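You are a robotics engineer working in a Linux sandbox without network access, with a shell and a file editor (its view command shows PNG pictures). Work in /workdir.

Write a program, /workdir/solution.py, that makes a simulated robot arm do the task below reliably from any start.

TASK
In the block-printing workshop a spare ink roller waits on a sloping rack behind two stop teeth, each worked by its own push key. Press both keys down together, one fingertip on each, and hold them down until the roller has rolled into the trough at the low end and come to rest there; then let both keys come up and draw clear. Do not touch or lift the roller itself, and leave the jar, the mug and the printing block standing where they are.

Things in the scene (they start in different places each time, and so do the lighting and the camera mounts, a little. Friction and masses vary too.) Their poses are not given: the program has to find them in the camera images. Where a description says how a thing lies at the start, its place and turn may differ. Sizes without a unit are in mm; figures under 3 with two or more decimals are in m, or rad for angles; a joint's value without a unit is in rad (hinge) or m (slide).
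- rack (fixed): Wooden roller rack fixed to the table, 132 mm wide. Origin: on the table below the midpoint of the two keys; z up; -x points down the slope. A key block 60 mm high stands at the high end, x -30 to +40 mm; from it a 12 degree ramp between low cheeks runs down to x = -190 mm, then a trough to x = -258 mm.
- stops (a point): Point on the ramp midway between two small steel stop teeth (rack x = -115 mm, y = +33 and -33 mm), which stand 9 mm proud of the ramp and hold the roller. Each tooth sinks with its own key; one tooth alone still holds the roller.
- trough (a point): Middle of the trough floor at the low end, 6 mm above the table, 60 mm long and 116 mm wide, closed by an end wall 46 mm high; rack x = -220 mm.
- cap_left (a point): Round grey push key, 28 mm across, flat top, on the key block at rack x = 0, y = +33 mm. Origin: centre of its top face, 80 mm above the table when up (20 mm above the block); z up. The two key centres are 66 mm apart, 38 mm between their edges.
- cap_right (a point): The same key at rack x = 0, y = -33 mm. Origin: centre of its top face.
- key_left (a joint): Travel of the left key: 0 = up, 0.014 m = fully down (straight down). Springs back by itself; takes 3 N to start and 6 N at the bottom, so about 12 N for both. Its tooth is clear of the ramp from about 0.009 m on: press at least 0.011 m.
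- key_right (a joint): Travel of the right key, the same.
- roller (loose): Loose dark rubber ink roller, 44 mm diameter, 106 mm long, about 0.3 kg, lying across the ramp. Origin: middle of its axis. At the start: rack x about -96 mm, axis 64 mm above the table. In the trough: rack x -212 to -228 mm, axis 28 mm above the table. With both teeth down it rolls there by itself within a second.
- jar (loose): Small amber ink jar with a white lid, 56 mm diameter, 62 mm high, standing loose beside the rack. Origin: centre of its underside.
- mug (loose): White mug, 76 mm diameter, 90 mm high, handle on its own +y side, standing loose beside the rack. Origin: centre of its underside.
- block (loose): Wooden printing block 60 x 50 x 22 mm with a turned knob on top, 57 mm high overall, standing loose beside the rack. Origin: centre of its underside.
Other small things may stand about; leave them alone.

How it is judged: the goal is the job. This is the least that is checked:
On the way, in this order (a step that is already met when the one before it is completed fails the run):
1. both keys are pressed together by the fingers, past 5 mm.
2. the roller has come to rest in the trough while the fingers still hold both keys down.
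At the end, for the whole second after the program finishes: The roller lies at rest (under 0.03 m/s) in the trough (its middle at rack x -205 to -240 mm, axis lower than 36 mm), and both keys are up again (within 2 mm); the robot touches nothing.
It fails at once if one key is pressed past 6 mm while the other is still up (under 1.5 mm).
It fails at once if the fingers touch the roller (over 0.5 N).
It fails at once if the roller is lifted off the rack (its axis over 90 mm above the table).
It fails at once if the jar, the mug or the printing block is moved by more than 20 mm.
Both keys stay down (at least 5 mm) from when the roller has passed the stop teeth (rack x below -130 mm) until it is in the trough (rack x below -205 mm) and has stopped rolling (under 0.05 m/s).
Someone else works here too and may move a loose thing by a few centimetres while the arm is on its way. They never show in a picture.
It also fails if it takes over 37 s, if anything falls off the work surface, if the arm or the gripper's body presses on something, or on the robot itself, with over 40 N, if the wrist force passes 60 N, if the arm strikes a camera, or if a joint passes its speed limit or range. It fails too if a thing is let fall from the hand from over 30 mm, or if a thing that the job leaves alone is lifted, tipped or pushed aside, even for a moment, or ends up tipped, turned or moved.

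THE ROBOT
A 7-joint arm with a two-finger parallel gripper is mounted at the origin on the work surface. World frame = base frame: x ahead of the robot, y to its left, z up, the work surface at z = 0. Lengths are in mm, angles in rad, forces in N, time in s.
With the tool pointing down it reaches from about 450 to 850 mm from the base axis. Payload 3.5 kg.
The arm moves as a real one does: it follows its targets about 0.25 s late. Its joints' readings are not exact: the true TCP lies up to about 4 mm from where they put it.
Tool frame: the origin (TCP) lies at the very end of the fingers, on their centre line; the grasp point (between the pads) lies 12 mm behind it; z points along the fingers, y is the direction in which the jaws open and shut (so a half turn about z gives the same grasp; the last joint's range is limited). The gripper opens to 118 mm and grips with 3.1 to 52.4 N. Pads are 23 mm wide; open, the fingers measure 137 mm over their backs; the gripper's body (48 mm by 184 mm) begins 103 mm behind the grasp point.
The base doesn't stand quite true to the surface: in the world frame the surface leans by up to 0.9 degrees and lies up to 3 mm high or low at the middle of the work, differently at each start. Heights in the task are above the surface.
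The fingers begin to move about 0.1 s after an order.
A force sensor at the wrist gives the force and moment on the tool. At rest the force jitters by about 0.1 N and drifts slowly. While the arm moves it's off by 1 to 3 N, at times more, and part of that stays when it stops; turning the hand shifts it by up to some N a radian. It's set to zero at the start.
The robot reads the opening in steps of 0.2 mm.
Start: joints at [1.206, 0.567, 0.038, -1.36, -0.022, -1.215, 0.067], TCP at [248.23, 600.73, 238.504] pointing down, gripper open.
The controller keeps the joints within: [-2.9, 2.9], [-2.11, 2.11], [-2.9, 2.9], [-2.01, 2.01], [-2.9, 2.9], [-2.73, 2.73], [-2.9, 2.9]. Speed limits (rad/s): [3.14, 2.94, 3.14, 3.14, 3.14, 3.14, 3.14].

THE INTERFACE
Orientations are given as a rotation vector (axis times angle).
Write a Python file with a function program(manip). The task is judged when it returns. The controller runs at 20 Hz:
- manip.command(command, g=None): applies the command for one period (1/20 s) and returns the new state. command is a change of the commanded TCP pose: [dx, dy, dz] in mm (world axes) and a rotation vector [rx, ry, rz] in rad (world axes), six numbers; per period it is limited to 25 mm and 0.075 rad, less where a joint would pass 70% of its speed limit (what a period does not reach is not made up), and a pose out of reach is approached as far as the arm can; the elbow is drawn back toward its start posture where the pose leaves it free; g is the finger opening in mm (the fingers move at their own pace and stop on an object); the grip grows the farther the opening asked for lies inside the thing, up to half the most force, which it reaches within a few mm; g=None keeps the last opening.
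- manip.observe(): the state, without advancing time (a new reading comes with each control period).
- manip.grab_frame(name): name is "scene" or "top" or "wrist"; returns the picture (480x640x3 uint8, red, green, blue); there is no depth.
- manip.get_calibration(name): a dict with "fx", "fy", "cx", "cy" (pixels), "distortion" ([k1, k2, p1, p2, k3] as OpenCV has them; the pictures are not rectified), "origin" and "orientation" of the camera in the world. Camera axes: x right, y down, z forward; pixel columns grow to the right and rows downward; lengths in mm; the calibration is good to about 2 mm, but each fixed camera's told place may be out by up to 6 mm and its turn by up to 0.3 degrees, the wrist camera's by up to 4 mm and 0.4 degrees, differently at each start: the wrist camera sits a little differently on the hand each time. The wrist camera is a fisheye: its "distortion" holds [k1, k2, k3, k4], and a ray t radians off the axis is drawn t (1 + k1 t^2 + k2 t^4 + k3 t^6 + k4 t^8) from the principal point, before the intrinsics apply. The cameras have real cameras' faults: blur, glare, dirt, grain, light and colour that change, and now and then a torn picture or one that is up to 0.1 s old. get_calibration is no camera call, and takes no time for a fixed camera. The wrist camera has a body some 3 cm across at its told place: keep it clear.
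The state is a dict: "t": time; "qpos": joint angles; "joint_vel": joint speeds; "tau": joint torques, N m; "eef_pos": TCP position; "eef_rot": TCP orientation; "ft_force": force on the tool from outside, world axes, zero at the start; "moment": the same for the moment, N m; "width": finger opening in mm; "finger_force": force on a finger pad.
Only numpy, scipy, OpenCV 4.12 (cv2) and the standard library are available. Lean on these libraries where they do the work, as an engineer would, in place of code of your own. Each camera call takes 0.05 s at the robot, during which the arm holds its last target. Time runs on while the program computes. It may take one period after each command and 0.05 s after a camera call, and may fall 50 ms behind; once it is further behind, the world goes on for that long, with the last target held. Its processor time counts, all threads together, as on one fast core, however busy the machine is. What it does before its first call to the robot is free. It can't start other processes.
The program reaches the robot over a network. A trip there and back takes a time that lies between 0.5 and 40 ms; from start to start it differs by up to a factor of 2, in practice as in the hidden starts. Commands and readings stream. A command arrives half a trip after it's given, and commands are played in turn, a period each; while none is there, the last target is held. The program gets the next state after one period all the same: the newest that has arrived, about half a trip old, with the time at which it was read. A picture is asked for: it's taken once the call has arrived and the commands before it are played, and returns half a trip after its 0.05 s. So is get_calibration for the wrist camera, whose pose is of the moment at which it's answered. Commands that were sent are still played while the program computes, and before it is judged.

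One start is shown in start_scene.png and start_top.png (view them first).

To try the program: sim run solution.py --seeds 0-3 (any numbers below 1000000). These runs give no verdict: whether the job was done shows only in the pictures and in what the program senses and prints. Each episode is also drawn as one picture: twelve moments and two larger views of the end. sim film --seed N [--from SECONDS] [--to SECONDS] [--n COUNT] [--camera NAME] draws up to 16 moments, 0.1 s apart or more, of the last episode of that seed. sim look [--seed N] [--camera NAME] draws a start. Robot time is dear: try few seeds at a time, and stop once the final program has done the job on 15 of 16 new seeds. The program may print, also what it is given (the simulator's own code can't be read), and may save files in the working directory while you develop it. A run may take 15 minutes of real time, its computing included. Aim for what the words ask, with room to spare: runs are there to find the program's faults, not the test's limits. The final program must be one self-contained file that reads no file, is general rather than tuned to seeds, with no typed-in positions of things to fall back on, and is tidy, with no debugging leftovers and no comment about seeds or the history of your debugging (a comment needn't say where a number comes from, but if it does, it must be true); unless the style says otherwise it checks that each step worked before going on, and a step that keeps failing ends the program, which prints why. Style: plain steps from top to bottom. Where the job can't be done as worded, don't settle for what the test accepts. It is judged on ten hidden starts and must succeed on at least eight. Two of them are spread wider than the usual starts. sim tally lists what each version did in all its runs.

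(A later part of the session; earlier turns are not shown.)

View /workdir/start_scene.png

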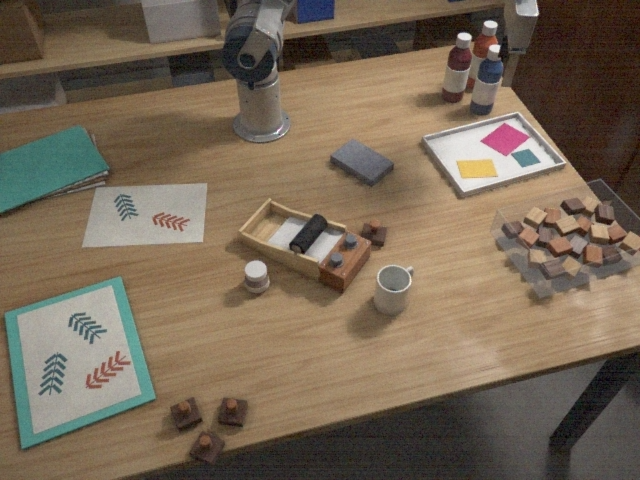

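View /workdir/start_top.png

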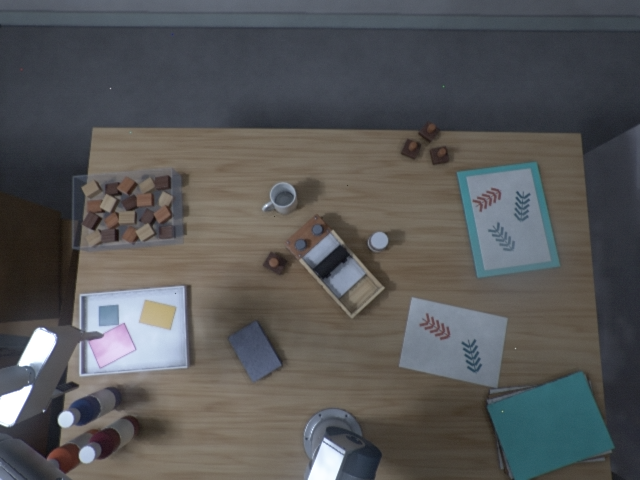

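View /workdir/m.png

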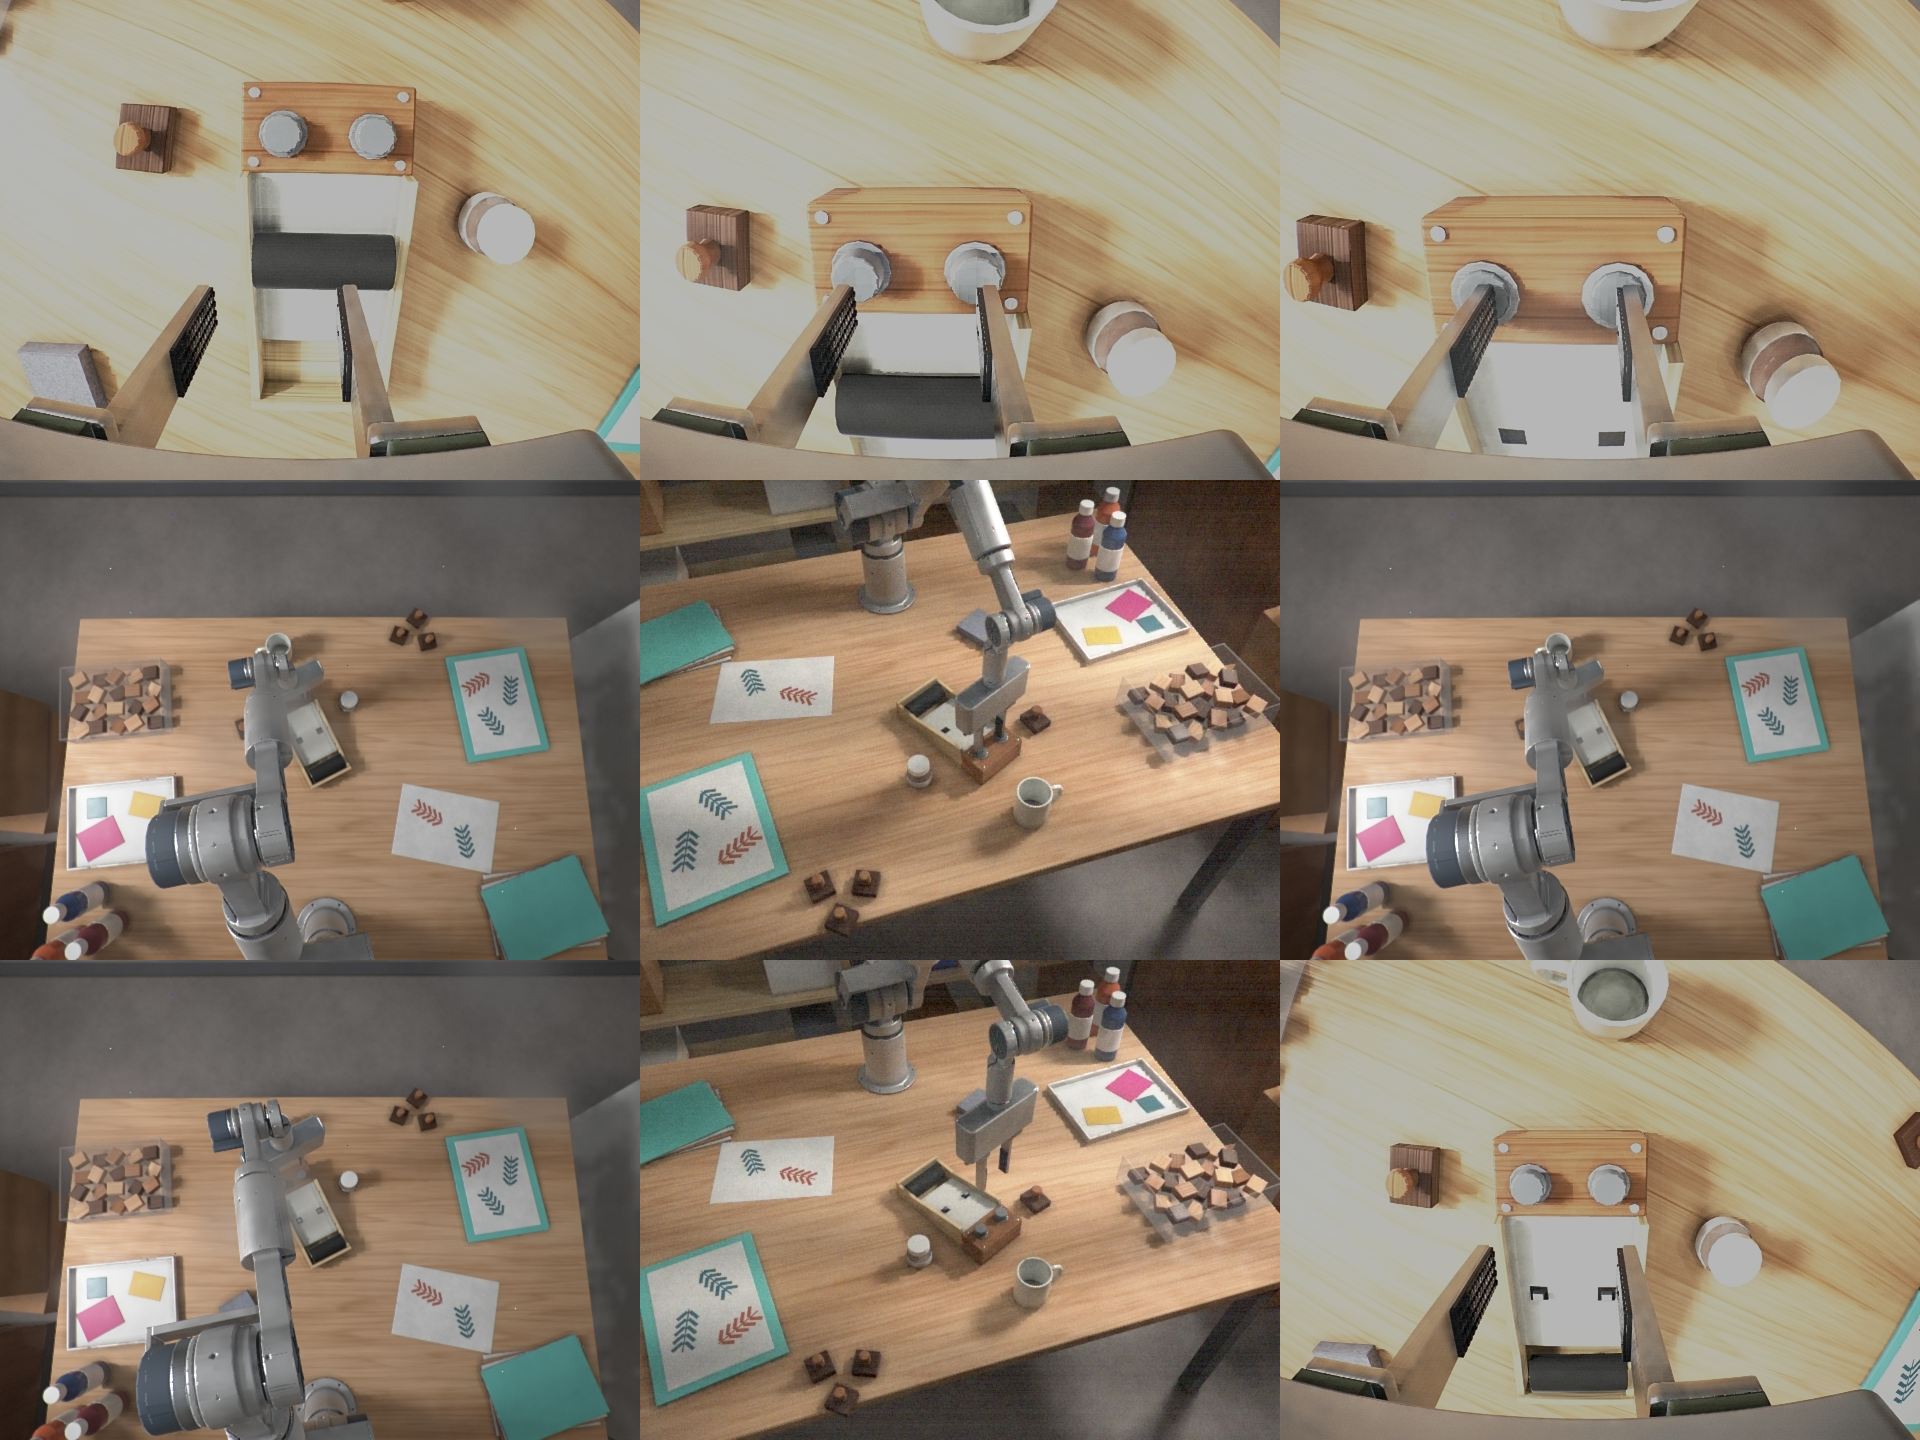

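```bash
cd /workdir; cat > solution.py <<'E'
"""Release the ink roller by pressing both keys of its rack, one fingertip on each.

Lengths are in mm, angles in rad, forces in N, times in s.
"""
import cv2
import numpy as np
from scipy.spatial.transform import Rotation

cv2.setNumThreads(1)

# The rack, in its own frame.
KEY_Y, KEY_RADIUS, KEY_TOP, BLOCK_TOP = 33.0, 14.0, 80.0, 60.0
ROLLER_RADIUS = 22.0
TABLE, PINE, MAHOGANY = (190, 155, 115), (175, 150, 105), (145, 92, 68)
RAMP, RUBBER, GREY = (180, 178, 175), (50, 47, 47), (110, 112, 118)

# Seeing.
FIXED_CAMERAS = ("top", "scene")
SEARCH_CENTRE, SEARCH_SPAN = np.array([600.0, 0.0]), 400.0  # the table in front of the arm
MIN_MATCH = 0.5          # least correlation between the rack model and a picture
MAX_DARKNESS = 0.6       # the roller's brightness, at most, as a share of the ramp's

# Moving and pressing.
PERIOD = 0.05
REACH = (470.0, 830.0)
LOOK_HEIGHT, READY_HEIGHT = 190.0, KEY_TOP + 20.0
OPENING = 57.0           # puts the middles of the fingertips a key spacing apart
PRESS_SPEED = 8.0
PRESS_DEPTH = 13.0       # 1 mm short of the keys' hard stop, where the force would build up
MIN_DEPTH = 12.0
TOUCH_FORCE = 0.6        # finger force (the mean of the two fingers) that shows contact
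BOTH_KEYS_FORCE = 2.2    # more than one key alone gives early in its travel
HARD_STOP_FORCE = 8.0    # more than the keys' springs give
MAX_WRIST_FORCE = 35.0
MIN_HOLD, MAX_HOLD = 2.5, 6.0
LAST_TRY_TIME = 18.0     # a later try might not end within the time allowed


class StepFailed(Exception):
    """A step did not have the effect it should."""


# ---------------------------------------------------------------- seeing

class View:
    """A picture (the median of a few frames) with its camera's calibration."""

    def __init__(self, manip, name, frames=3):
        self.name = name
        self.calibration = manip.get_calibration(name)
        self.origin = np.asarray(self.calibration["origin"], float)
        self.image = np.sort([manip.grab_frame(name) for _ in range(frames)], axis=0)[frames // 2]

    def sample(self, points):
        """The colours seen at a grid (rows x columns x 3) of world points."""
        c = self.calibration
        rays = Rotation.from_rotvec(c["orientation"]).inv().apply(points.reshape(-1, 3) - self.origin)
        intrinsics = np.array([[c["fx"], 0, c["cx"]], [0, c["fy"], c["cy"]], [0, 0, 1]])
        project = cv2.fisheye.projectPoints if self.name == "wrist" else cv2.projectPoints
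        pixels = project(rays[:, None], np.zeros(3), np.zeros(3), intrinsics,
                         np.asarray(c["distortion"], float))[0]
        pixels = pixels.reshape(*points.shape[:2], 2).astype(np.float32)
        return cv2.remap(self.image, pixels, None, cv2.INTER_LINEAR, borderMode=cv2.BORDER_REPLICATE)


def to_world(points, xy, yaw):
    return Rotation.from_euler("z", yaw).apply(points) + (*xy, 0)


def slab(x0, x1, half_width, z0, z1):
    """Corners of a rectangle that rises from z0 at x0 to z1 at x1."""
    return np.array([(x, y, z) for x, z in ((x0, z0), (x1, z1)) for y in (-half_width, half_width)], float)


def rack_parts():
    """The loaded rack as convex (points, colour) parts, in painting order."""
    angles = np.linspace(0, 2 * np.pi, 24, endpoint=False)
    cos, sin, one = np.cos(angles), np.sin(angles), np.ones_like(angles)
    block = np.vstack([slab(-30, 40, 66, z, z) for z in (0, BLOCK_TOP)])
    roller = np.vstack([np.c_[-96 + ROLLER_RADIUS * cos, y * one, 64 + ROLLER_RADIUS * sin] for y in (-53, 53)])
    keys = [(np.c_[KEY_RADIUS * cos, y + KEY_RADIUS * sin, KEY_TOP * one], GREY) for y in (-KEY_Y, KEY_Y)]
    return [(block, MAHOGANY), (slab(-258, -30, 66, 46, 66), PINE), (slab(-190, -30, 56, 22, 56), RAMP),
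            (roller, RUBBER), *keys]


def features(rgb):
    """Log brightness and log colour ratios: exposure and white balance only offset them."""
    r, g, b = cv2.split(np.log(rgb.astype(np.float32) + 6))
    return cv2.merge([(r + g + b) / 3, 3 * (r - g), 2 * (g - b)])


def match_scores(view, centre, span, yaws, step, low_x):
    """Correlation [yaw, y, x] of the rack model, from rack x = low_x up, with a view.

    Picture and model are both projected on the plane of the key tops, at `step` mm a pixel.
    """
    n, m = int(span / step), int((abs(low_x) + 90) / step)
    ticks = np.arange(-n - m, n + m + 1) * step
    x, y = np.meshgrid(centre[0] + ticks, centre[1] + ticks)
    plan = features(view.sample(np.dstack([x, y, np.full_like(x, KEY_TOP)])))

    def paint(canvas, points, yaw, colour):
        rays = to_world(points, centre, yaw) - view.origin
        flat = view.origin[:2] + rays[:, :2] * (KEY_TOP - view.origin[2]) / rays[:, 2:]
        outline = cv2.convexHull(np.int32(16 * ((flat - centre) / step + m)))
        cv2.fillConvexPoly(canvas, outline, colour, shift=4)

    parts, scores = rack_parts(), []
    for yaw in yaws:
        model = np.full((2 * m + 1, 2 * m + 1, 3), TABLE, np.uint8)
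        for points, colour in parts:
            paint(model, points, yaw, colour)
        mask = np.zeros(model.shape[:2], np.uint8)
        paint(mask, slab(low_x, 55, 80, BLOCK_TOP, BLOCK_TOP), yaw, 1)
        u, v, w, h = cv2.boundingRect(mask)
        scores.append(cv2.matchTemplate(plan[v:v + h + 2 * n, u:u + w + 2 * n],
                                        cv2.blur(features(model), (3, 3))[v:v + h, u:u + w],
                                        cv2.TM_CCOEFF_NORMED, mask=mask[v:v + h, u:u + w]))
    return np.nan_to_num(scores, posinf=0, neginf=0)


def best_match(views, centre, span, yaws, step, low_x):
    """The rack pose (xy, yaw) that fits the views best, and its score."""
    scores = np.mean([match_scores(view, centre, span, yaws, step, low_x) for view in views], axis=0)
    k, row, column = np.unravel_index(scores.argmax(), scores.shape)
    return centre + (np.array([column, row]) - int(span / step)) * step, yaws[k], scores.max()


def roller_in_trough(view, xy, yaw):
    """Rack x of the roller if the view shows it, a dark bar, in the trough; otherwise None."""
    xs = np.arange(-270.0, -125.0)
    x, y = np.meshgrid(xs, np.linspace(-35, 35, 15))
    points = to_world(np.c_[x.ravel(), y.ravel(), np.full(x.size, 36.0)], xy, yaw)
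    brightness = view.sample(points.reshape(*x.shape, 3)).max(axis=2).mean(axis=0)
    window = 25
    middles = xs[window // 2:-(window // 2)]
    smooth = np.convolve(brightness, np.ones(window) / window, "valid")
    darkest = smooth.argmin()
    ramp = smooth[middles > -175].max()
    if not -248 < middles[darkest] < -198 or smooth[darkest] > MAX_DARKNESS * ramp:
        return None
    weights = np.clip((smooth[darkest] + ramp) / 2 - brightness, 0, None) * (abs(xs - middles[darkest]) < 35)
    return np.average(xs, weights=weights)


# ---------------------------------------------------------------- moving

def now(manip):
    return manip.observe()["t"]


def height(manip):
    return manip.observe()["eef_pos"][2]


def heading(manip):
    """Direction of the tool's x axis, taken within half a turn of the hand's bearing."""
    state = manip.observe()
    axis = Rotation.from_rotvec(state["eef_rot"]).apply([1, 0, 0])
    return near_bearing(np.arctan2(axis[1], axis[0]), state["eef_pos"])


def near_bearing(angle, position):
    bearing = np.arctan2(position[1], position[0])
    return bearing + (angle - bearing + np.pi) % (2 * np.pi) - np.pi


def hand_heading(xy, yaw):
    """The heading that lines the fingers up with the keys, well within the last joint's range."""
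    along, against = near_bearing(yaw, xy), near_bearing(yaw + np.pi, xy)
    return along if abs(along - np.arctan2(xy[1], xy[0])) < np.radians(120) else against


def step(manip, shift=(0, 0, 0), turn=0.0):
    """One control period; refuses to do anything but rise while the wrist force is high."""
    state = manip.command([*shift, 0, 0, turn], OPENING)
    if np.linalg.norm(state["ft_force"]) > MAX_WRIST_FORCE and shift[2] <= 0:
        raise StepFailed("the hand pressed too hard on something")
    return state


def wait(manip, seconds):
    return [step(manip) for _ in range(round(seconds / PERIOD))]


def move_to(manip, position, angle, speed):
    """Move smoothly in a straight line, from rest to rest, and check the arrival."""
    for _ in range(3):
        shift, turn = position - manip.observe()["eef_pos"], angle - heading(manip)
        periods = int(max(np.linalg.norm(shift) / speed, abs(turn) / 0.7, 0.3) / PERIOD)
        for share in np.diff(1 - np.cos(np.linspace(0, np.pi, periods + 1))) / 2:
            step(manip, share * shift, share * turn)
        wait(manip, 0.6)
        if np.linalg.norm(position - manip.observe()["eef_pos"]) < 2 and abs(angle - heading(manip)) < 0.02:
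            return
    raise StepFailed(f"the hand did not reach {np.round(position)}")


def move_vertically(manip, distance, speed):
    """Rise (or sink) at an even speed, let the arm catch up and return the states on the way."""
    periods = max(1, round(abs(distance) / speed / PERIOD))
    return [step(manip, (0, 0, distance / periods)) for _ in range(periods)] + wait(manip, 0.5)


def put_camera_over(manip, xy, angle):
    """Bring the wrist camera above a point, as far as the reach allows."""
    offset = manip.get_calibration("wrist")["origin"] - manip.observe()["eef_pos"]
    spot = xy - Rotation.from_euler("z", angle - heading(manip)).apply(offset)[:2]
    spot *= np.clip(np.linalg.norm(spot), *REACH) / np.linalg.norm(spot)
    move_to(manip, np.array([*spot, LOOK_HEIGHT]), angle, 250)


# ---------------------------------------------------------------- the steps

def find_rack(manip):
    """The rack's rough pose, from the fixed cameras."""
    for _ in range(3):
        views = [View(manip, name) for name in FIXED_CAMERAS]
        xy, yaw, _ = best_match(views, SEARCH_CENTRE, SEARCH_SPAN, np.radians(np.arange(0, 360, 8)), 7.0, -270)
        xy, yaw, score = best_match(views, xy, 30, yaw + np.radians(np.arange(-10, 11, 2)), 3.0, -270)
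        if score > MIN_MATCH:
            print(f"rack at {xy}, {np.degrees(yaw):.0f} deg, match {score:.2f}")
            return xy, yaw
    raise StepFailed("the fixed cameras do not show the rack")


def find_keys(manip, rough_xy, rough_yaw):
    """The rack's exact pose, from the wrist camera; a poor picture is retaken from one side."""
    for aside in (0, 40, -40):
        put_camera_over(manip, to_world([0, aside, 0], rough_xy, rough_yaw)[:2], hand_heading(rough_xy, rough_yaw))
        yaws = rough_yaw + np.radians(np.arange(-10, 11))
        xy, yaw, score = best_match([View(manip, "wrist")], rough_xy, 35, yaws, 1.0, -60)
        if score > MIN_MATCH and np.linalg.norm(xy - rough_xy) < 30 and yaws[0] < yaw < yaws[-1]:
            print(f"keys at {xy}, {np.degrees(yaw):.0f} deg, match {score:.2f}")
            return xy, yaw
    raise StepFailed("the wrist camera does not show the keys")


def touch_keys(manip, xy, yaw):
    """Lower the fingertips on the keys; returns the TCP height at the first touch."""
    move_to(manip, np.array([*xy, READY_HEIGHT]), hand_heading(xy, yaw), 120)
    if abs(manip.observe()["width"] - OPENING) > 2:
        raise StepFailed("the fingers did not open to the key spacing")
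    state = manip.observe()
    for _ in range(int(2 * (READY_HEIGHT - KEY_TOP) / PRESS_SPEED / PERIOD)):
        if state["finger_force"] > TOUCH_FORCE or state["eef_pos"][2] < KEY_TOP - 12:
            break
        state = step(manip, (0, 0, -PRESS_SPEED * PERIOD))
    top = state["eef_pos"][2]
    if state["finger_force"] <= TOUCH_FORCE or top > KEY_TOP + 12:
        raise StepFailed("the fingers did not meet the keys at their height")

    # The arm's lag takes it some 2 mm further: enough to feel both springs, harmless if one is missed.
    force = np.median([state["finger_force"] for state in wait(manip, 0.6)[-5:]])
    print(f"touched at z = {top:.1f}, {force:.1f} N a finger")
    if force < BOTH_KEYS_FORCE:
        raise StepFailed("only one finger is on its key")
    return top


def press_keys(manip, top):
    """Press both keys nearly to the bottom."""
    for _ in range(3):
        move_vertically(manip, top - PRESS_DEPTH - height(manip), PRESS_SPEED)
        if top - height(manip) > MIN_DEPTH:
            print(f"pressed {top - height(manip):.1f} mm, {manip.observe()['finger_force']:.1f} N a finger")
            return
    raise StepFailed("the keys do not go down far enough")


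def hold_until_roller_rests(manip, top, xy, yaw):
    """Keep the keys down until a camera has seen the roller lie still in the trough."""
    start = now(manip)
    seen = {name: [] for name in FIXED_CAMERAS}
    while now(manip) - start < MAX_HOLD:
        for _ in range(4):
            state = manip.observe()
            if state["finger_force"] > HARD_STOP_FORCE:
                step(manip, (0, 0, 0.05))
            elif top - state["eef_pos"][2] < MIN_DEPTH:
                step(manip, (0, 0, -0.05))
            else:
                step(manip)
        for name, places in seen.items():
            places.append(roller_in_trough(View(manip, name, frames=1), xy, yaw))
            latest = places[-4:]
            if now(manip) - start > MIN_HOLD and None not in latest and np.ptp(latest) < 3:
                print(f"roller at rest at rack x = {latest[-1]:.0f} ({name} camera)")
                return
    print(f"no clear view of the roller at rest; the keys were held for {MAX_HOLD:.0f} s")


def release_keys(manip, top):
    """Rise off the keys, feeling that they follow the fingers up."""
    states = move_vertically(manip, READY_HEIGHT - height(manip), 20)
    followed = max((s["eef_pos"][2] for s in states if s["finger_force"] > BOTH_KEYS_FORCE), default=-np.inf)
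    if followed < top - 4 or states[-1]["finger_force"] > TOUCH_FORCE:
        raise StepFailed("the keys did not come up with the fingers")


def draw_clear_and_check(manip, xy, yaw):
    """Leave the keys and confirm that the roller lies in the trough."""
    move_to(manip, np.array([*xy, LOOK_HEIGHT + 30]), hand_heading(xy, yaw), 120)
    if all(roller_in_trough(View(manip, name), xy, yaw) is None for name in (*FIXED_CAMERAS, "wrist")):
        raise StepFailed("no camera shows the roller in the trough")


def program(manip):
    try:
        rack = find_rack(manip)
    except StepFailed as reason:
        print(f"giving up: {reason}")
        return

    for _ in range(3):
        try:
            xy, yaw = find_keys(manip, *rack)
            top = touch_keys(manip, xy, yaw)
            press_keys(manip, top)
            hold_until_roller_rests(manip, top, xy, yaw)
            release_keys(manip, top)
            draw_clear_and_check(manip, xy, yaw)
            print("done: the roller is in the trough, the keys are up and the hand is clear")
            return
        except StepFailed as reason:
            print(f"step failed: {reason}")
            move_vertically(manip, max(READY_HEIGHT + 30 - height(manip), 10), 60)
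            if now(manip) > LAST_TRY_TIME:
                break
    print("giving up: no tries or no time left")
E
cat > wrap.py <<'E'

import pickle as _p, time as _t
_prog=program
class _M:
    def __init__(s,m): s.m=m; s.L=[]; s.P=[]; s.c={}; s.got=False
    def command(s,c,g=None):
        r=s.m.command(c,g); s.L.append(r)
        if not s.got and len(s.L)>9 and min(x['finger_force'] for x in s.L[-8:])>1:
            s.got=True; s.get_calibration('wrist'); s.grab_frame('wrist')
        return r
    def observe(s): return s.m.observe()
    def get_calibration(s,n): s.c[n]=s.m.get_calibration(n); return s.c[n]
    def grab_frame(s,n):
        i=s.m.grab_frame(n); s.P.append((n,s.c[n],i,s.m.observe())); return i
def program(manip):
    m=_M(manip)
    try: _prog(m)
    finally:
        f='d/s%d.pk'%(_t.time()*1000); print(f); _p.dump((m.L,m.P),open(f,'wb'))
E
cat solution.py wrap.py > dev2.py; sim run dev2.py --seeds 1-4
```

```text
seed 1: ran (20.47 s, 1.92 s of it while the program computed)
  peaks (forces smoothed over 0.04 s; joint_speed as a share of its limit): {'wrist_N': 10.73, 'joint_speed': 0.31}
  printed:
    rack at [555.  94.], 82 deg, match 0.77
    keys at [553.  89.], 82 deg, match 0.79
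    touched at z = 79.2, 2.6 N a finger
    pressed 12.5 mm, 5.2 N a finger
    roller at rest at rack x = -206 (top camera)
    done: the roller is in the trough, the keys are up and the hand is clear
    d/s1799213795950.pk
seed 2: ran (20.77 s, 2.02 s of it while the program computed)
  peaks (forces smoothed over 0.04 s; joint_speed as a share of its limit): {'wrist_N': 11.02, 'joint_speed': 0.2}
  printed:
    rack at [662.  32.], 30 deg, match 0.81
    keys at [653.  27.], 31 deg, match 0.81
    touched at z = 78.0, 2.6 N a finger
    pressed 12.2 mm, 5.2 N a finger
    roller at rest at rack x = -206 (top camera)
    done: the roller is in the trough, the keys are up and the hand is clear
    d/s1799213797051.pk
seed 3: ran (22.55 s, 2.1 s of it while the program computed)
  peaks (forces smoothed over 0.04 s; joint_speed as a share of its limit): {'wrist_N': 10.92, 'joint_speed': 0.23}
  printed:
    rack at [533. 154.], 60 deg, match 0.74
    keys at [529. 156.], 61 deg, match 0.75
    touched at z = 76.2, 2.5 N a finger
    pressed 12.5 mm, 5.2 N a finger
    roller at rest at rack x = -214 (top camera)
    done: the roller is in the trough, the keys are up and the hand is clear
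    d/s1799213798257.pk
seed 4: ran (20.06 s, 2.02 s of it while the program computed)
  peaks (forces smoothed over 0.04 s; joint_speed as a share of its limit): {'wrist_N': 11.16, 'joint_speed': 0.19}
  printed:
    rack at [638. 105.], 30 deg, match 0.77
    keys at [642. 104.], 31 deg, match 0.73
    touched at z = 80.8, 2.6 N a finger
    pressed 12.2 mm, 5.2 N a finger
    roller at rest at rack x = -219 (top camera)
    done: the roller is in the trough, the keys are up and the hand is clear
    d/s1799213798727.pk
seed 1 drawn, picture: /workdir/pics/film_7_1.png
seed 2 drawn, picture: /workdir/pics/film_7_2.png
seed 3 drawn, picture: /workdir/pics/film_7_3.png
seed 4 drawn, picture: /workdir/pics/film_7_4.png
4 run
```

```bash
cd /workdir; cat > b.py <<'E'
import pickle,glob,sys,numpy as np,cv2
np.set_printoptions(precision=2,suppress=True,linewidth=200)
N=int(sys.argv[1]); rows=[]
for f in sorted(glob.glob('d/s*'))[-N:]:
    L,P=pickle.load(open(f,'rb'))
    ff=np.array([s['finger_force'] for s in L]); z=np.array([s['eef_pos'][2] for s in L]); t=np.array([s['t'] for s in L]); q=np.array([s['qpos'] for s in L])
    c=np.where(ff>.6)[0]
    if len(c)==0: print(f,'no contact'); continue
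    top=z[c[0]]; d=top-z; deep=np.where(d>11.5)[0]
    if len(deep): h=d[deep[0]+10:deep[-1]-4]; print(f,'hold %.1fs depth %.2f..%.2f'%(t[deep[-1]]-t[deep[0]],h.min(),h.max()),'ffmax %.1f'%ff.max(),'release z-top %.1f'%(z[ff>2.2].max()-top),'limit margin %.2f'%(np.array([2.9,2.11,2.9,2.01,2.9,2.73,2.9])-abs(q).max(0)).min())
    W=[p for p in P if p[0]=='wrist']; con=[p for p in W if p[3]['finger_force']>1][0]
    H=[p for p in P if p[3]['finger_force']>4]
    def crop(p):
        return p[2][120:360,200:440] if p[0]=='top' else p[2][130:370,190:430]
    row=[cv2.resize(W[0][2],(320,240)),con[2][170:410,130:450]]+[crop([p for p in H if p[0]==n][-1]) for n in('top','scene')]+[cv2.resize(W[-1][2],(320,240))]
    rows.append(np.hstack(row)[...,::-1])
for i in range(0,len(rows),8): cv2.imwrite('m%d.png'%(i//8),np.vstack(rows[i:i+8]))
E
python3 b.py 4
```

View /workdir/m0.png

```text
d/s1799213795950.pk hold 3.6s depth 12.54..12.76 ffmax 5.2 release z-top -1.2 limit margin 0.16
d/s1799213797051.pk hold 3.6s depth 12.29..12.84 ffmax 5.3 release z-top -0.6 limit margin 0.26
d/s1799213798257.pk hold 3.5s depth 12.51..12.94 ffmax 5.3 release z-top -0.6 limit margin 0.14
d/s1799213798727.pk hold 3.6s depth 12.28..12.87 ffmax 5.3 release z-top -0.2 limit margin 0.28
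```

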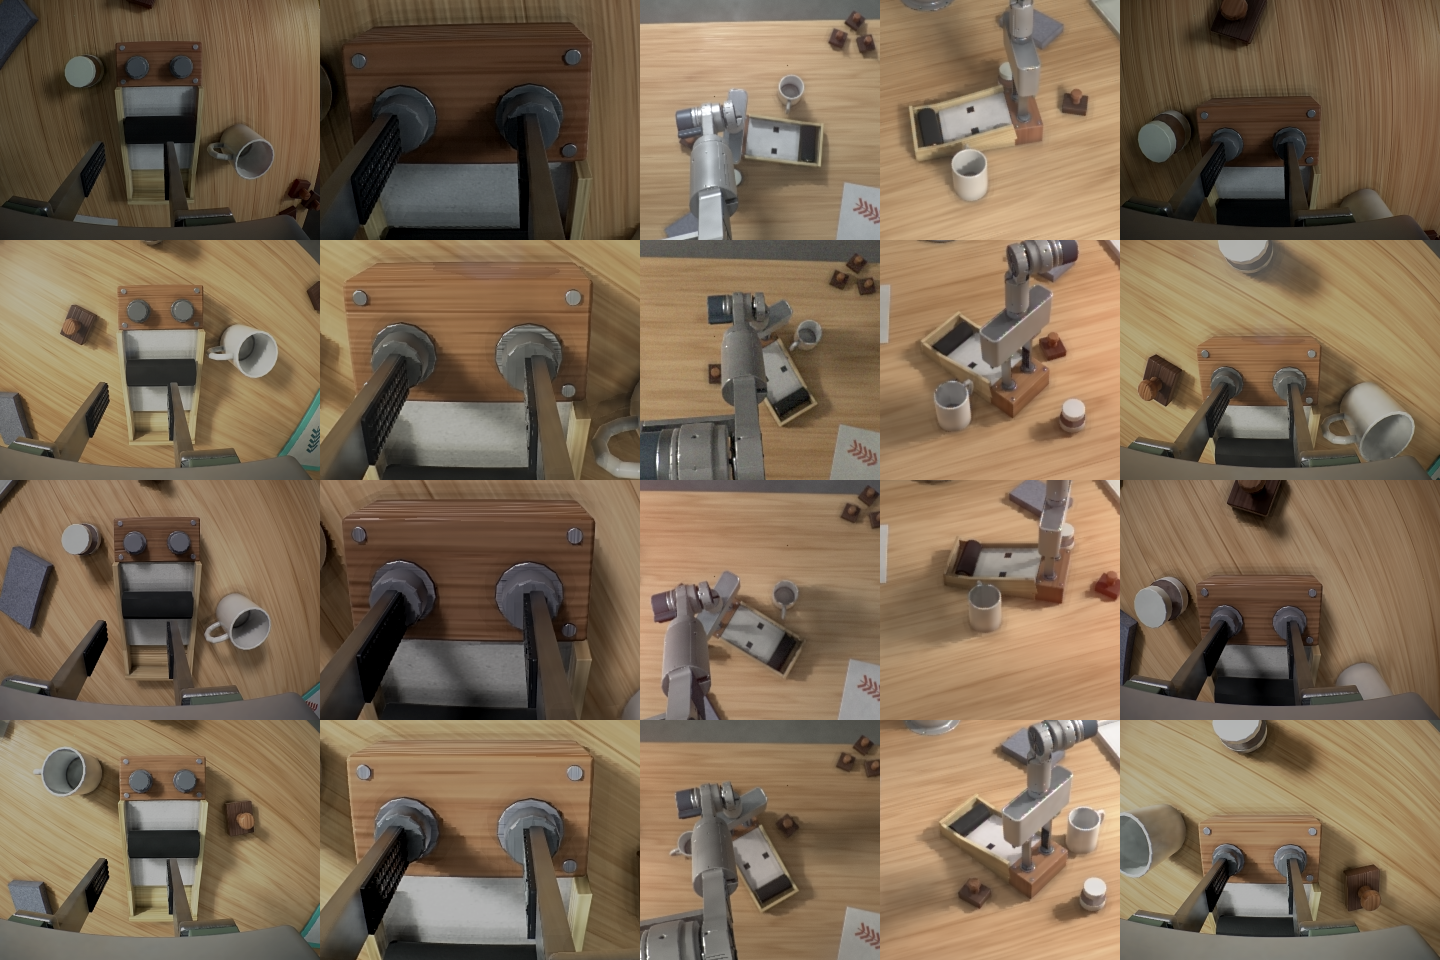

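```bash
cd /workdir; cat > c.py <<'E'
import pickle,glob,sys
from solution import *
np.set_printoptions(precision=2,suppress=True,linewidth=200)
def V(p):
    v=View.__new__(View); v.name,v.calibration,v.image=p[:3]; v.origin=p[1]['origin']; return v
tiles=[]
for f in sorted(glob.glob('d/s*'))[-int(sys.argv[1]):]:
    L,P=pickle.load(open(f,'rb'))
    ff=np.array([s['finger_force'] for s in L]); c=np.where(ff>.6)[0][0]
    s=L[c]; xy=s['eef_pos'][:2]; ax=Rotation.from_rotvec(s['eef_rot']).apply([1,0,0]); yaw=np.arctan2(ax[1],ax[0])
    print(f, 'qmax',abs(np.array([x['qpos'] for x in L])).max(0), 'rmin',min(np.linalg.norm(x['eef_pos'][:2]) for x in L))
    print(' ff',ff[c-1:c+16]); print(' d',np.array([s['eef_pos'][2]-x['eef_pos'][2] for x in L[c-1:c+16]]))
    for n in ('top','scene','wrist'):
        print(' ',n,[(lambda r: None if r is None else round(r))(roller_in_trough(V(p),xy,yaw)) for p in P if p[0]==n])
    p=[p for p in P if p[0]=='wrist' and p[3]['finger_force']>1][0]
    y,x=np.meshgrid(np.arange(60,-60,-.15),np.arange(35,-35,-.15))
    im=V(p).sample(to_world(np.c_[x.ravel(),y.ravel(),np.full(x.size,p[3]['eef_pos'][2])],xy,yaw).reshape(*x.shape,3))
    im=np.uint8(np.clip(im*(110/im.mean()),0,255))[...,::-1].copy()
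    for yy in(-33,33): cv2.circle(im,(int((60-yy)/.15),int(35/.15)),int(14/.15),(0,255,0),1)
    tiles.append(im)
cv2.imwrite('m.png',np.vstack([np.hstack(tiles[i:i+2]) for i in range(0,len(tiles),2)]))
E
python3 c.py 4
```

View /workdir/m.png

```text
d/s1799213795950.pk qmax [1.21 0.63 0.15 1.85 0.07 1.22 1.4 ] rmin 481.32465969676457
 ff [0.   1.3  1.36 1.4  1.43 2.49 2.49 2.53 2.54 2.56 2.56 2.56 2.57 2.57 2.58 2.58 2.59]
 d [-0.34  0.    0.29  0.65  1.    1.22  1.37  1.48  1.59  1.69  1.71  1.72  1.73  1.76  1.77  1.79  1.82]
  top [None, None, None, -207, -206, -206, -206, -206, -206, -206, -206, -206, -206, -206, -206]
  scene [None, None, None, -218, -217, -217, -217, -217, -217, -217, -217]
  wrist [None, None, None, None]
d/s1799213797051.pk qmax [1.21 0.75 0.22 1.75 0.12 1.22 0.54] rmin 512.7555568284663
 ff [0.   1.27 1.35 2.49 2.42 2.45 2.53 2.57 2.59 2.61 2.63 2.63 2.64 2.65 2.65 2.66 2.67]
 d [-0.32  0.    0.28  0.59  0.81  1.03  1.24  1.41  1.52  1.64  1.68  1.73  1.77  1.81  1.85  1.88  1.95]
  top [None, None, None, -204, -205, -205, -205, -205, -205, -205, -205, -205, -205, -205, -205]
  scene [None, None, None, None, None, None, None, None, None, None, None]
  wrist [None, None, None, None]
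d/s1799213798257.pk qmax [1.21 0.63 0.21 1.87 0.11 1.22 0.88] rmin 472.61752486868227
 ff [0.   1.04 1.32 2.32 2.39 2.42 2.45 2.48 2.5  2.52 2.52 2.53 2.54 2.54 2.54 2.55 2.55]
 d [-0.4   0.    0.3   0.57  0.83  1.08  1.28  1.43  1.57  1.69  1.72  1.74  1.77  1.79  1.81  1.83  1.88]
  top [None, None, None, -213, -213, -213, -213, -213, -213, -213, -213, -213, -215, -215, -215]
  scene [None, None, None, -207, -207, -207, -207, -207, -207, -207, -207]
  wrist [None, None, None, None]
d/s1799213798727.pk qmax [1.21 0.74 0.21 1.73 0.11 1.22 0.41] rmin 523.1082556426918
 ff [0.   1.23 2.34 2.39 2.44 2.49 2.53 2.56 2.58 2.61 2.61 2.62 2.63 2.64 2.64 2.66 2.67]
 d [-0.35  0.    0.22  0.42  0.69  0.99  1.24  1.43  1.53  1.66  1.71  1.76  1.8   1.86  1.89  1.94  2.01]
  top [None, None, None, -218, -218, -218, -218, -218, -217, -218, -218, -218, -218, -218, -218]
  scene [None, None, None, -212, -212, -212, -212, -212, -212, -212, -212]
  wrist [None, None, None, None]
```

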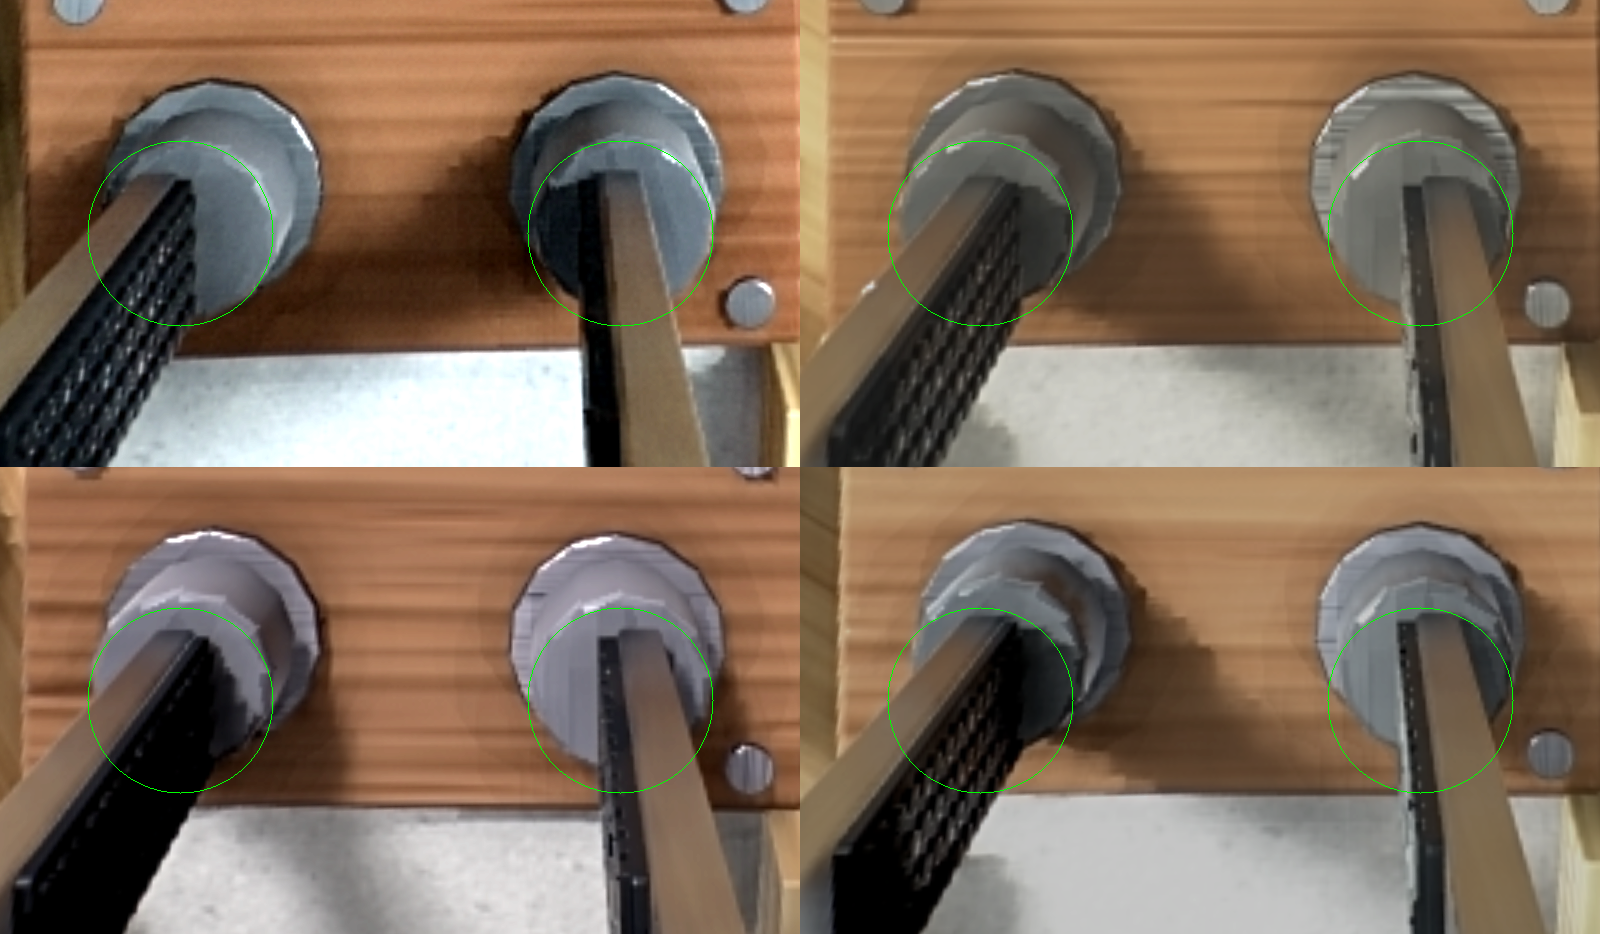

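```bash
cd /workdir; python3 - <<'E'
s=open('solution.py').read()
def r(a,b):
    global s
    assert s.count(a)==1,a
    s=s.replace(a,b)
r("PRESS_DEPTH = 13.0       # 1 mm short of","PRESS_DEPTH = 13.3       # just short of")
r("MIN_DEPTH = 12.0","MIN_DEPTH = 12.5         # from the first touch; a leaning table leaves the other key 1 mm behind")
r("BOTH_KEYS_FORCE = 2.2","BOTH_KEYS_FORCE = 2.0")
r("MIN_MATCH = 0.5          # least correlation between the rack model and a picture",
  "MIN_ROUGH_MATCH = 0.4    # least correlation of the rack model with the fixed cameras' pictures\nMIN_FINE_MATCH = 0.5     # the same for the wrist camera")
r("if score > MIN_MATCH:","if score > MIN_ROUGH_MATCH:")
r("if score > MIN_MATCH and","if score > MIN_FINE_MATCH and")
r("-248 < middles[darkest] < -198","-248 < middles[darkest] < -190")
r('''    """Move smoothly in a straight line, from rest to rest, and check the arrival."""
    for _ in range(3):
        shift, turn = position - manip.observe()["eef_pos"], angle - heading(manip)
        periods = int(max(np.linalg.norm(shift) / speed, abs(turn) / 0.7, 0.3) / PERIOD)
        for share in np.diff(1 - np.cos(np.linspace(0, np.pi, periods + 1))) / 2:
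            step(manip, share * shift, share * turn)
''','''    """Move smoothly from rest to rest, on an arc about the base, and check the arrival."""
    for _ in range(3):
        start, turn = manip.observe()["eef_pos"], angle - heading(manip)
        periods = int(max(np.linalg.norm(position - start) / speed, abs(turn) / 0.7, 0.3) / PERIOD)
        shares = (1 - np.cos(np.linspace(0, np.pi, periods + 1))) / 2
        path = start + np.outer(shares, position - start)
        radii = np.interp(shares, (0, 1), (np.linalg.norm(start[:2]), np.linalg.norm(position[:2])))
        path[:, :2] *= (radii / np.linalg.norm(path[:, :2], axis=1))[:, None]
        for shift, share in zip(np.diff(path, axis=0), np.diff(shares)):
            step(manip, shift, share * turn)
''')
r("    move_to(manip, np.array([*xy, LOOK_HEIGHT + 30]), hand_heading(xy, yaw), 120)\n","    put_camera_over(manip, xy, hand_heading(xy, yaw))\n")
r("np.array([*spot, LOOK_HEIGHT]), angle, 250)","np.array([*spot, LOOK_HEIGHT]), angle, 220)")
open('solution.py','w').write(s)
E
cat > inj.py <<'E'

def hand_heading(xy,yaw): return near_bearing(yaw+np.pi,xy)
_fk=find_keys; _n=[0]
def find_keys(m,a,b):
    xy,yaw=_fk(m,a,b); _n[0]+=1
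    return (to_world([0,-66,0],xy,yaw)[:2] if _n[0]==1 else xy),yaw
E
cat solution.py inj.py wrap.py > dev3.py; sim run dev3.py --seeds 1; python3 b.py 1
cat > e.py <<'E'
import pickle,glob
from solution import *
def V(p):
    v=View.__new__(View); v.name,v.calibration,v.image=p[:3]; v.origin=p[1]['origin']; return v
for f in sorted(glob.glob('d/s*')):
    L,P=pickle.load(open(f,'rb'))
    s=[x for x in L if x['finger_force']>4][0]; xy=s['eef_pos'][:2]; ax=Rotation.from_rotvec(s['eef_rot']).apply([1,0,0]); yaw=np.arctan2(ax[1],ax[0])%np.pi
    w=V([p for p in P if p[0]=='wrist'][0])
    print('wrong-place wrist scores',[round(float(best_match([w],to_world(o,xy,yaw)[:2],35,yaw+d+np.radians(np.arange(-10,11,2)),1.,-60)[2]),2) for o,d in(([0,130,0],0),([0,-130,0],0),([-150,0,0],0),([-220,0,0],np.pi))])
    print({n:[(lambda r: None if r is None else round(r))(roller_in_trough(V(p),xy,yaw)) for p in P if p[0]==n] for n in ('scene',)})
E
python3 e.py
```

```text
seed 1: ran (29.95 s, 2.39 s of it while the program computed)
  peaks (forces smoothed over 0.04 s; joint_speed as a share of its limit): {'wrist_N': 11.22, 'joint_speed': 0.2}
  printed:
    rack at [555.  94.], 82 deg, match 0.77
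    keys at [556.  92.], 82 deg, match 0.76
    touched at z = 78.3, 1.5 N a finger
    step failed: only one finger is on its key
    keys at [557.  91.], 82 deg, match 0.76
    touched at z = 79.1, 2.6 N a finger
    pressed 12.9 mm, 5.3 N a finger
    roller at rest at rack x = -208 (top camera)
    done: the roller is in the trough, the keys are up and the hand is clear
    d/s1799213937502.pk
seed 1 drawn, picture: /workdir/pics/film_8_1.png
1 run
d/s1799213937502.pk hold 3.5s depth 12.12..12.17 ffmax 5.3 release z-top -0.5 limit margin 0.23
wrong-place wrist scores [0.15, 0.12, 0.13, 0.29]
{'scene': [None, None, None, -218, -217, -217, -217, -217, -217, -217, -217]}
wrong-place wrist scores [0.26, 0.37, 0.15, 0.3]
{'scene': [None, None, None, None, None, None, None, None, None, None, None]}
wrong-place wrist scores [0.16, 0.17, 0.12, 0.29]
{'scene': [None, None, None, -207, -207, -207, -207, -207, -207, -207, -207]}
wrong-place wrist scores [0.23, 0.16, 0.14, 0.25]
{'scene': [None, None, None, -212, -211, -212, -212, -211, -211, -212, -212]}
wrong-place wrist scores [0.08, 0.07, 0.18, 0.17]
{'scene': [None, None, None, -219, -219, -219, -219, -219, -219, -219, -219]}
```

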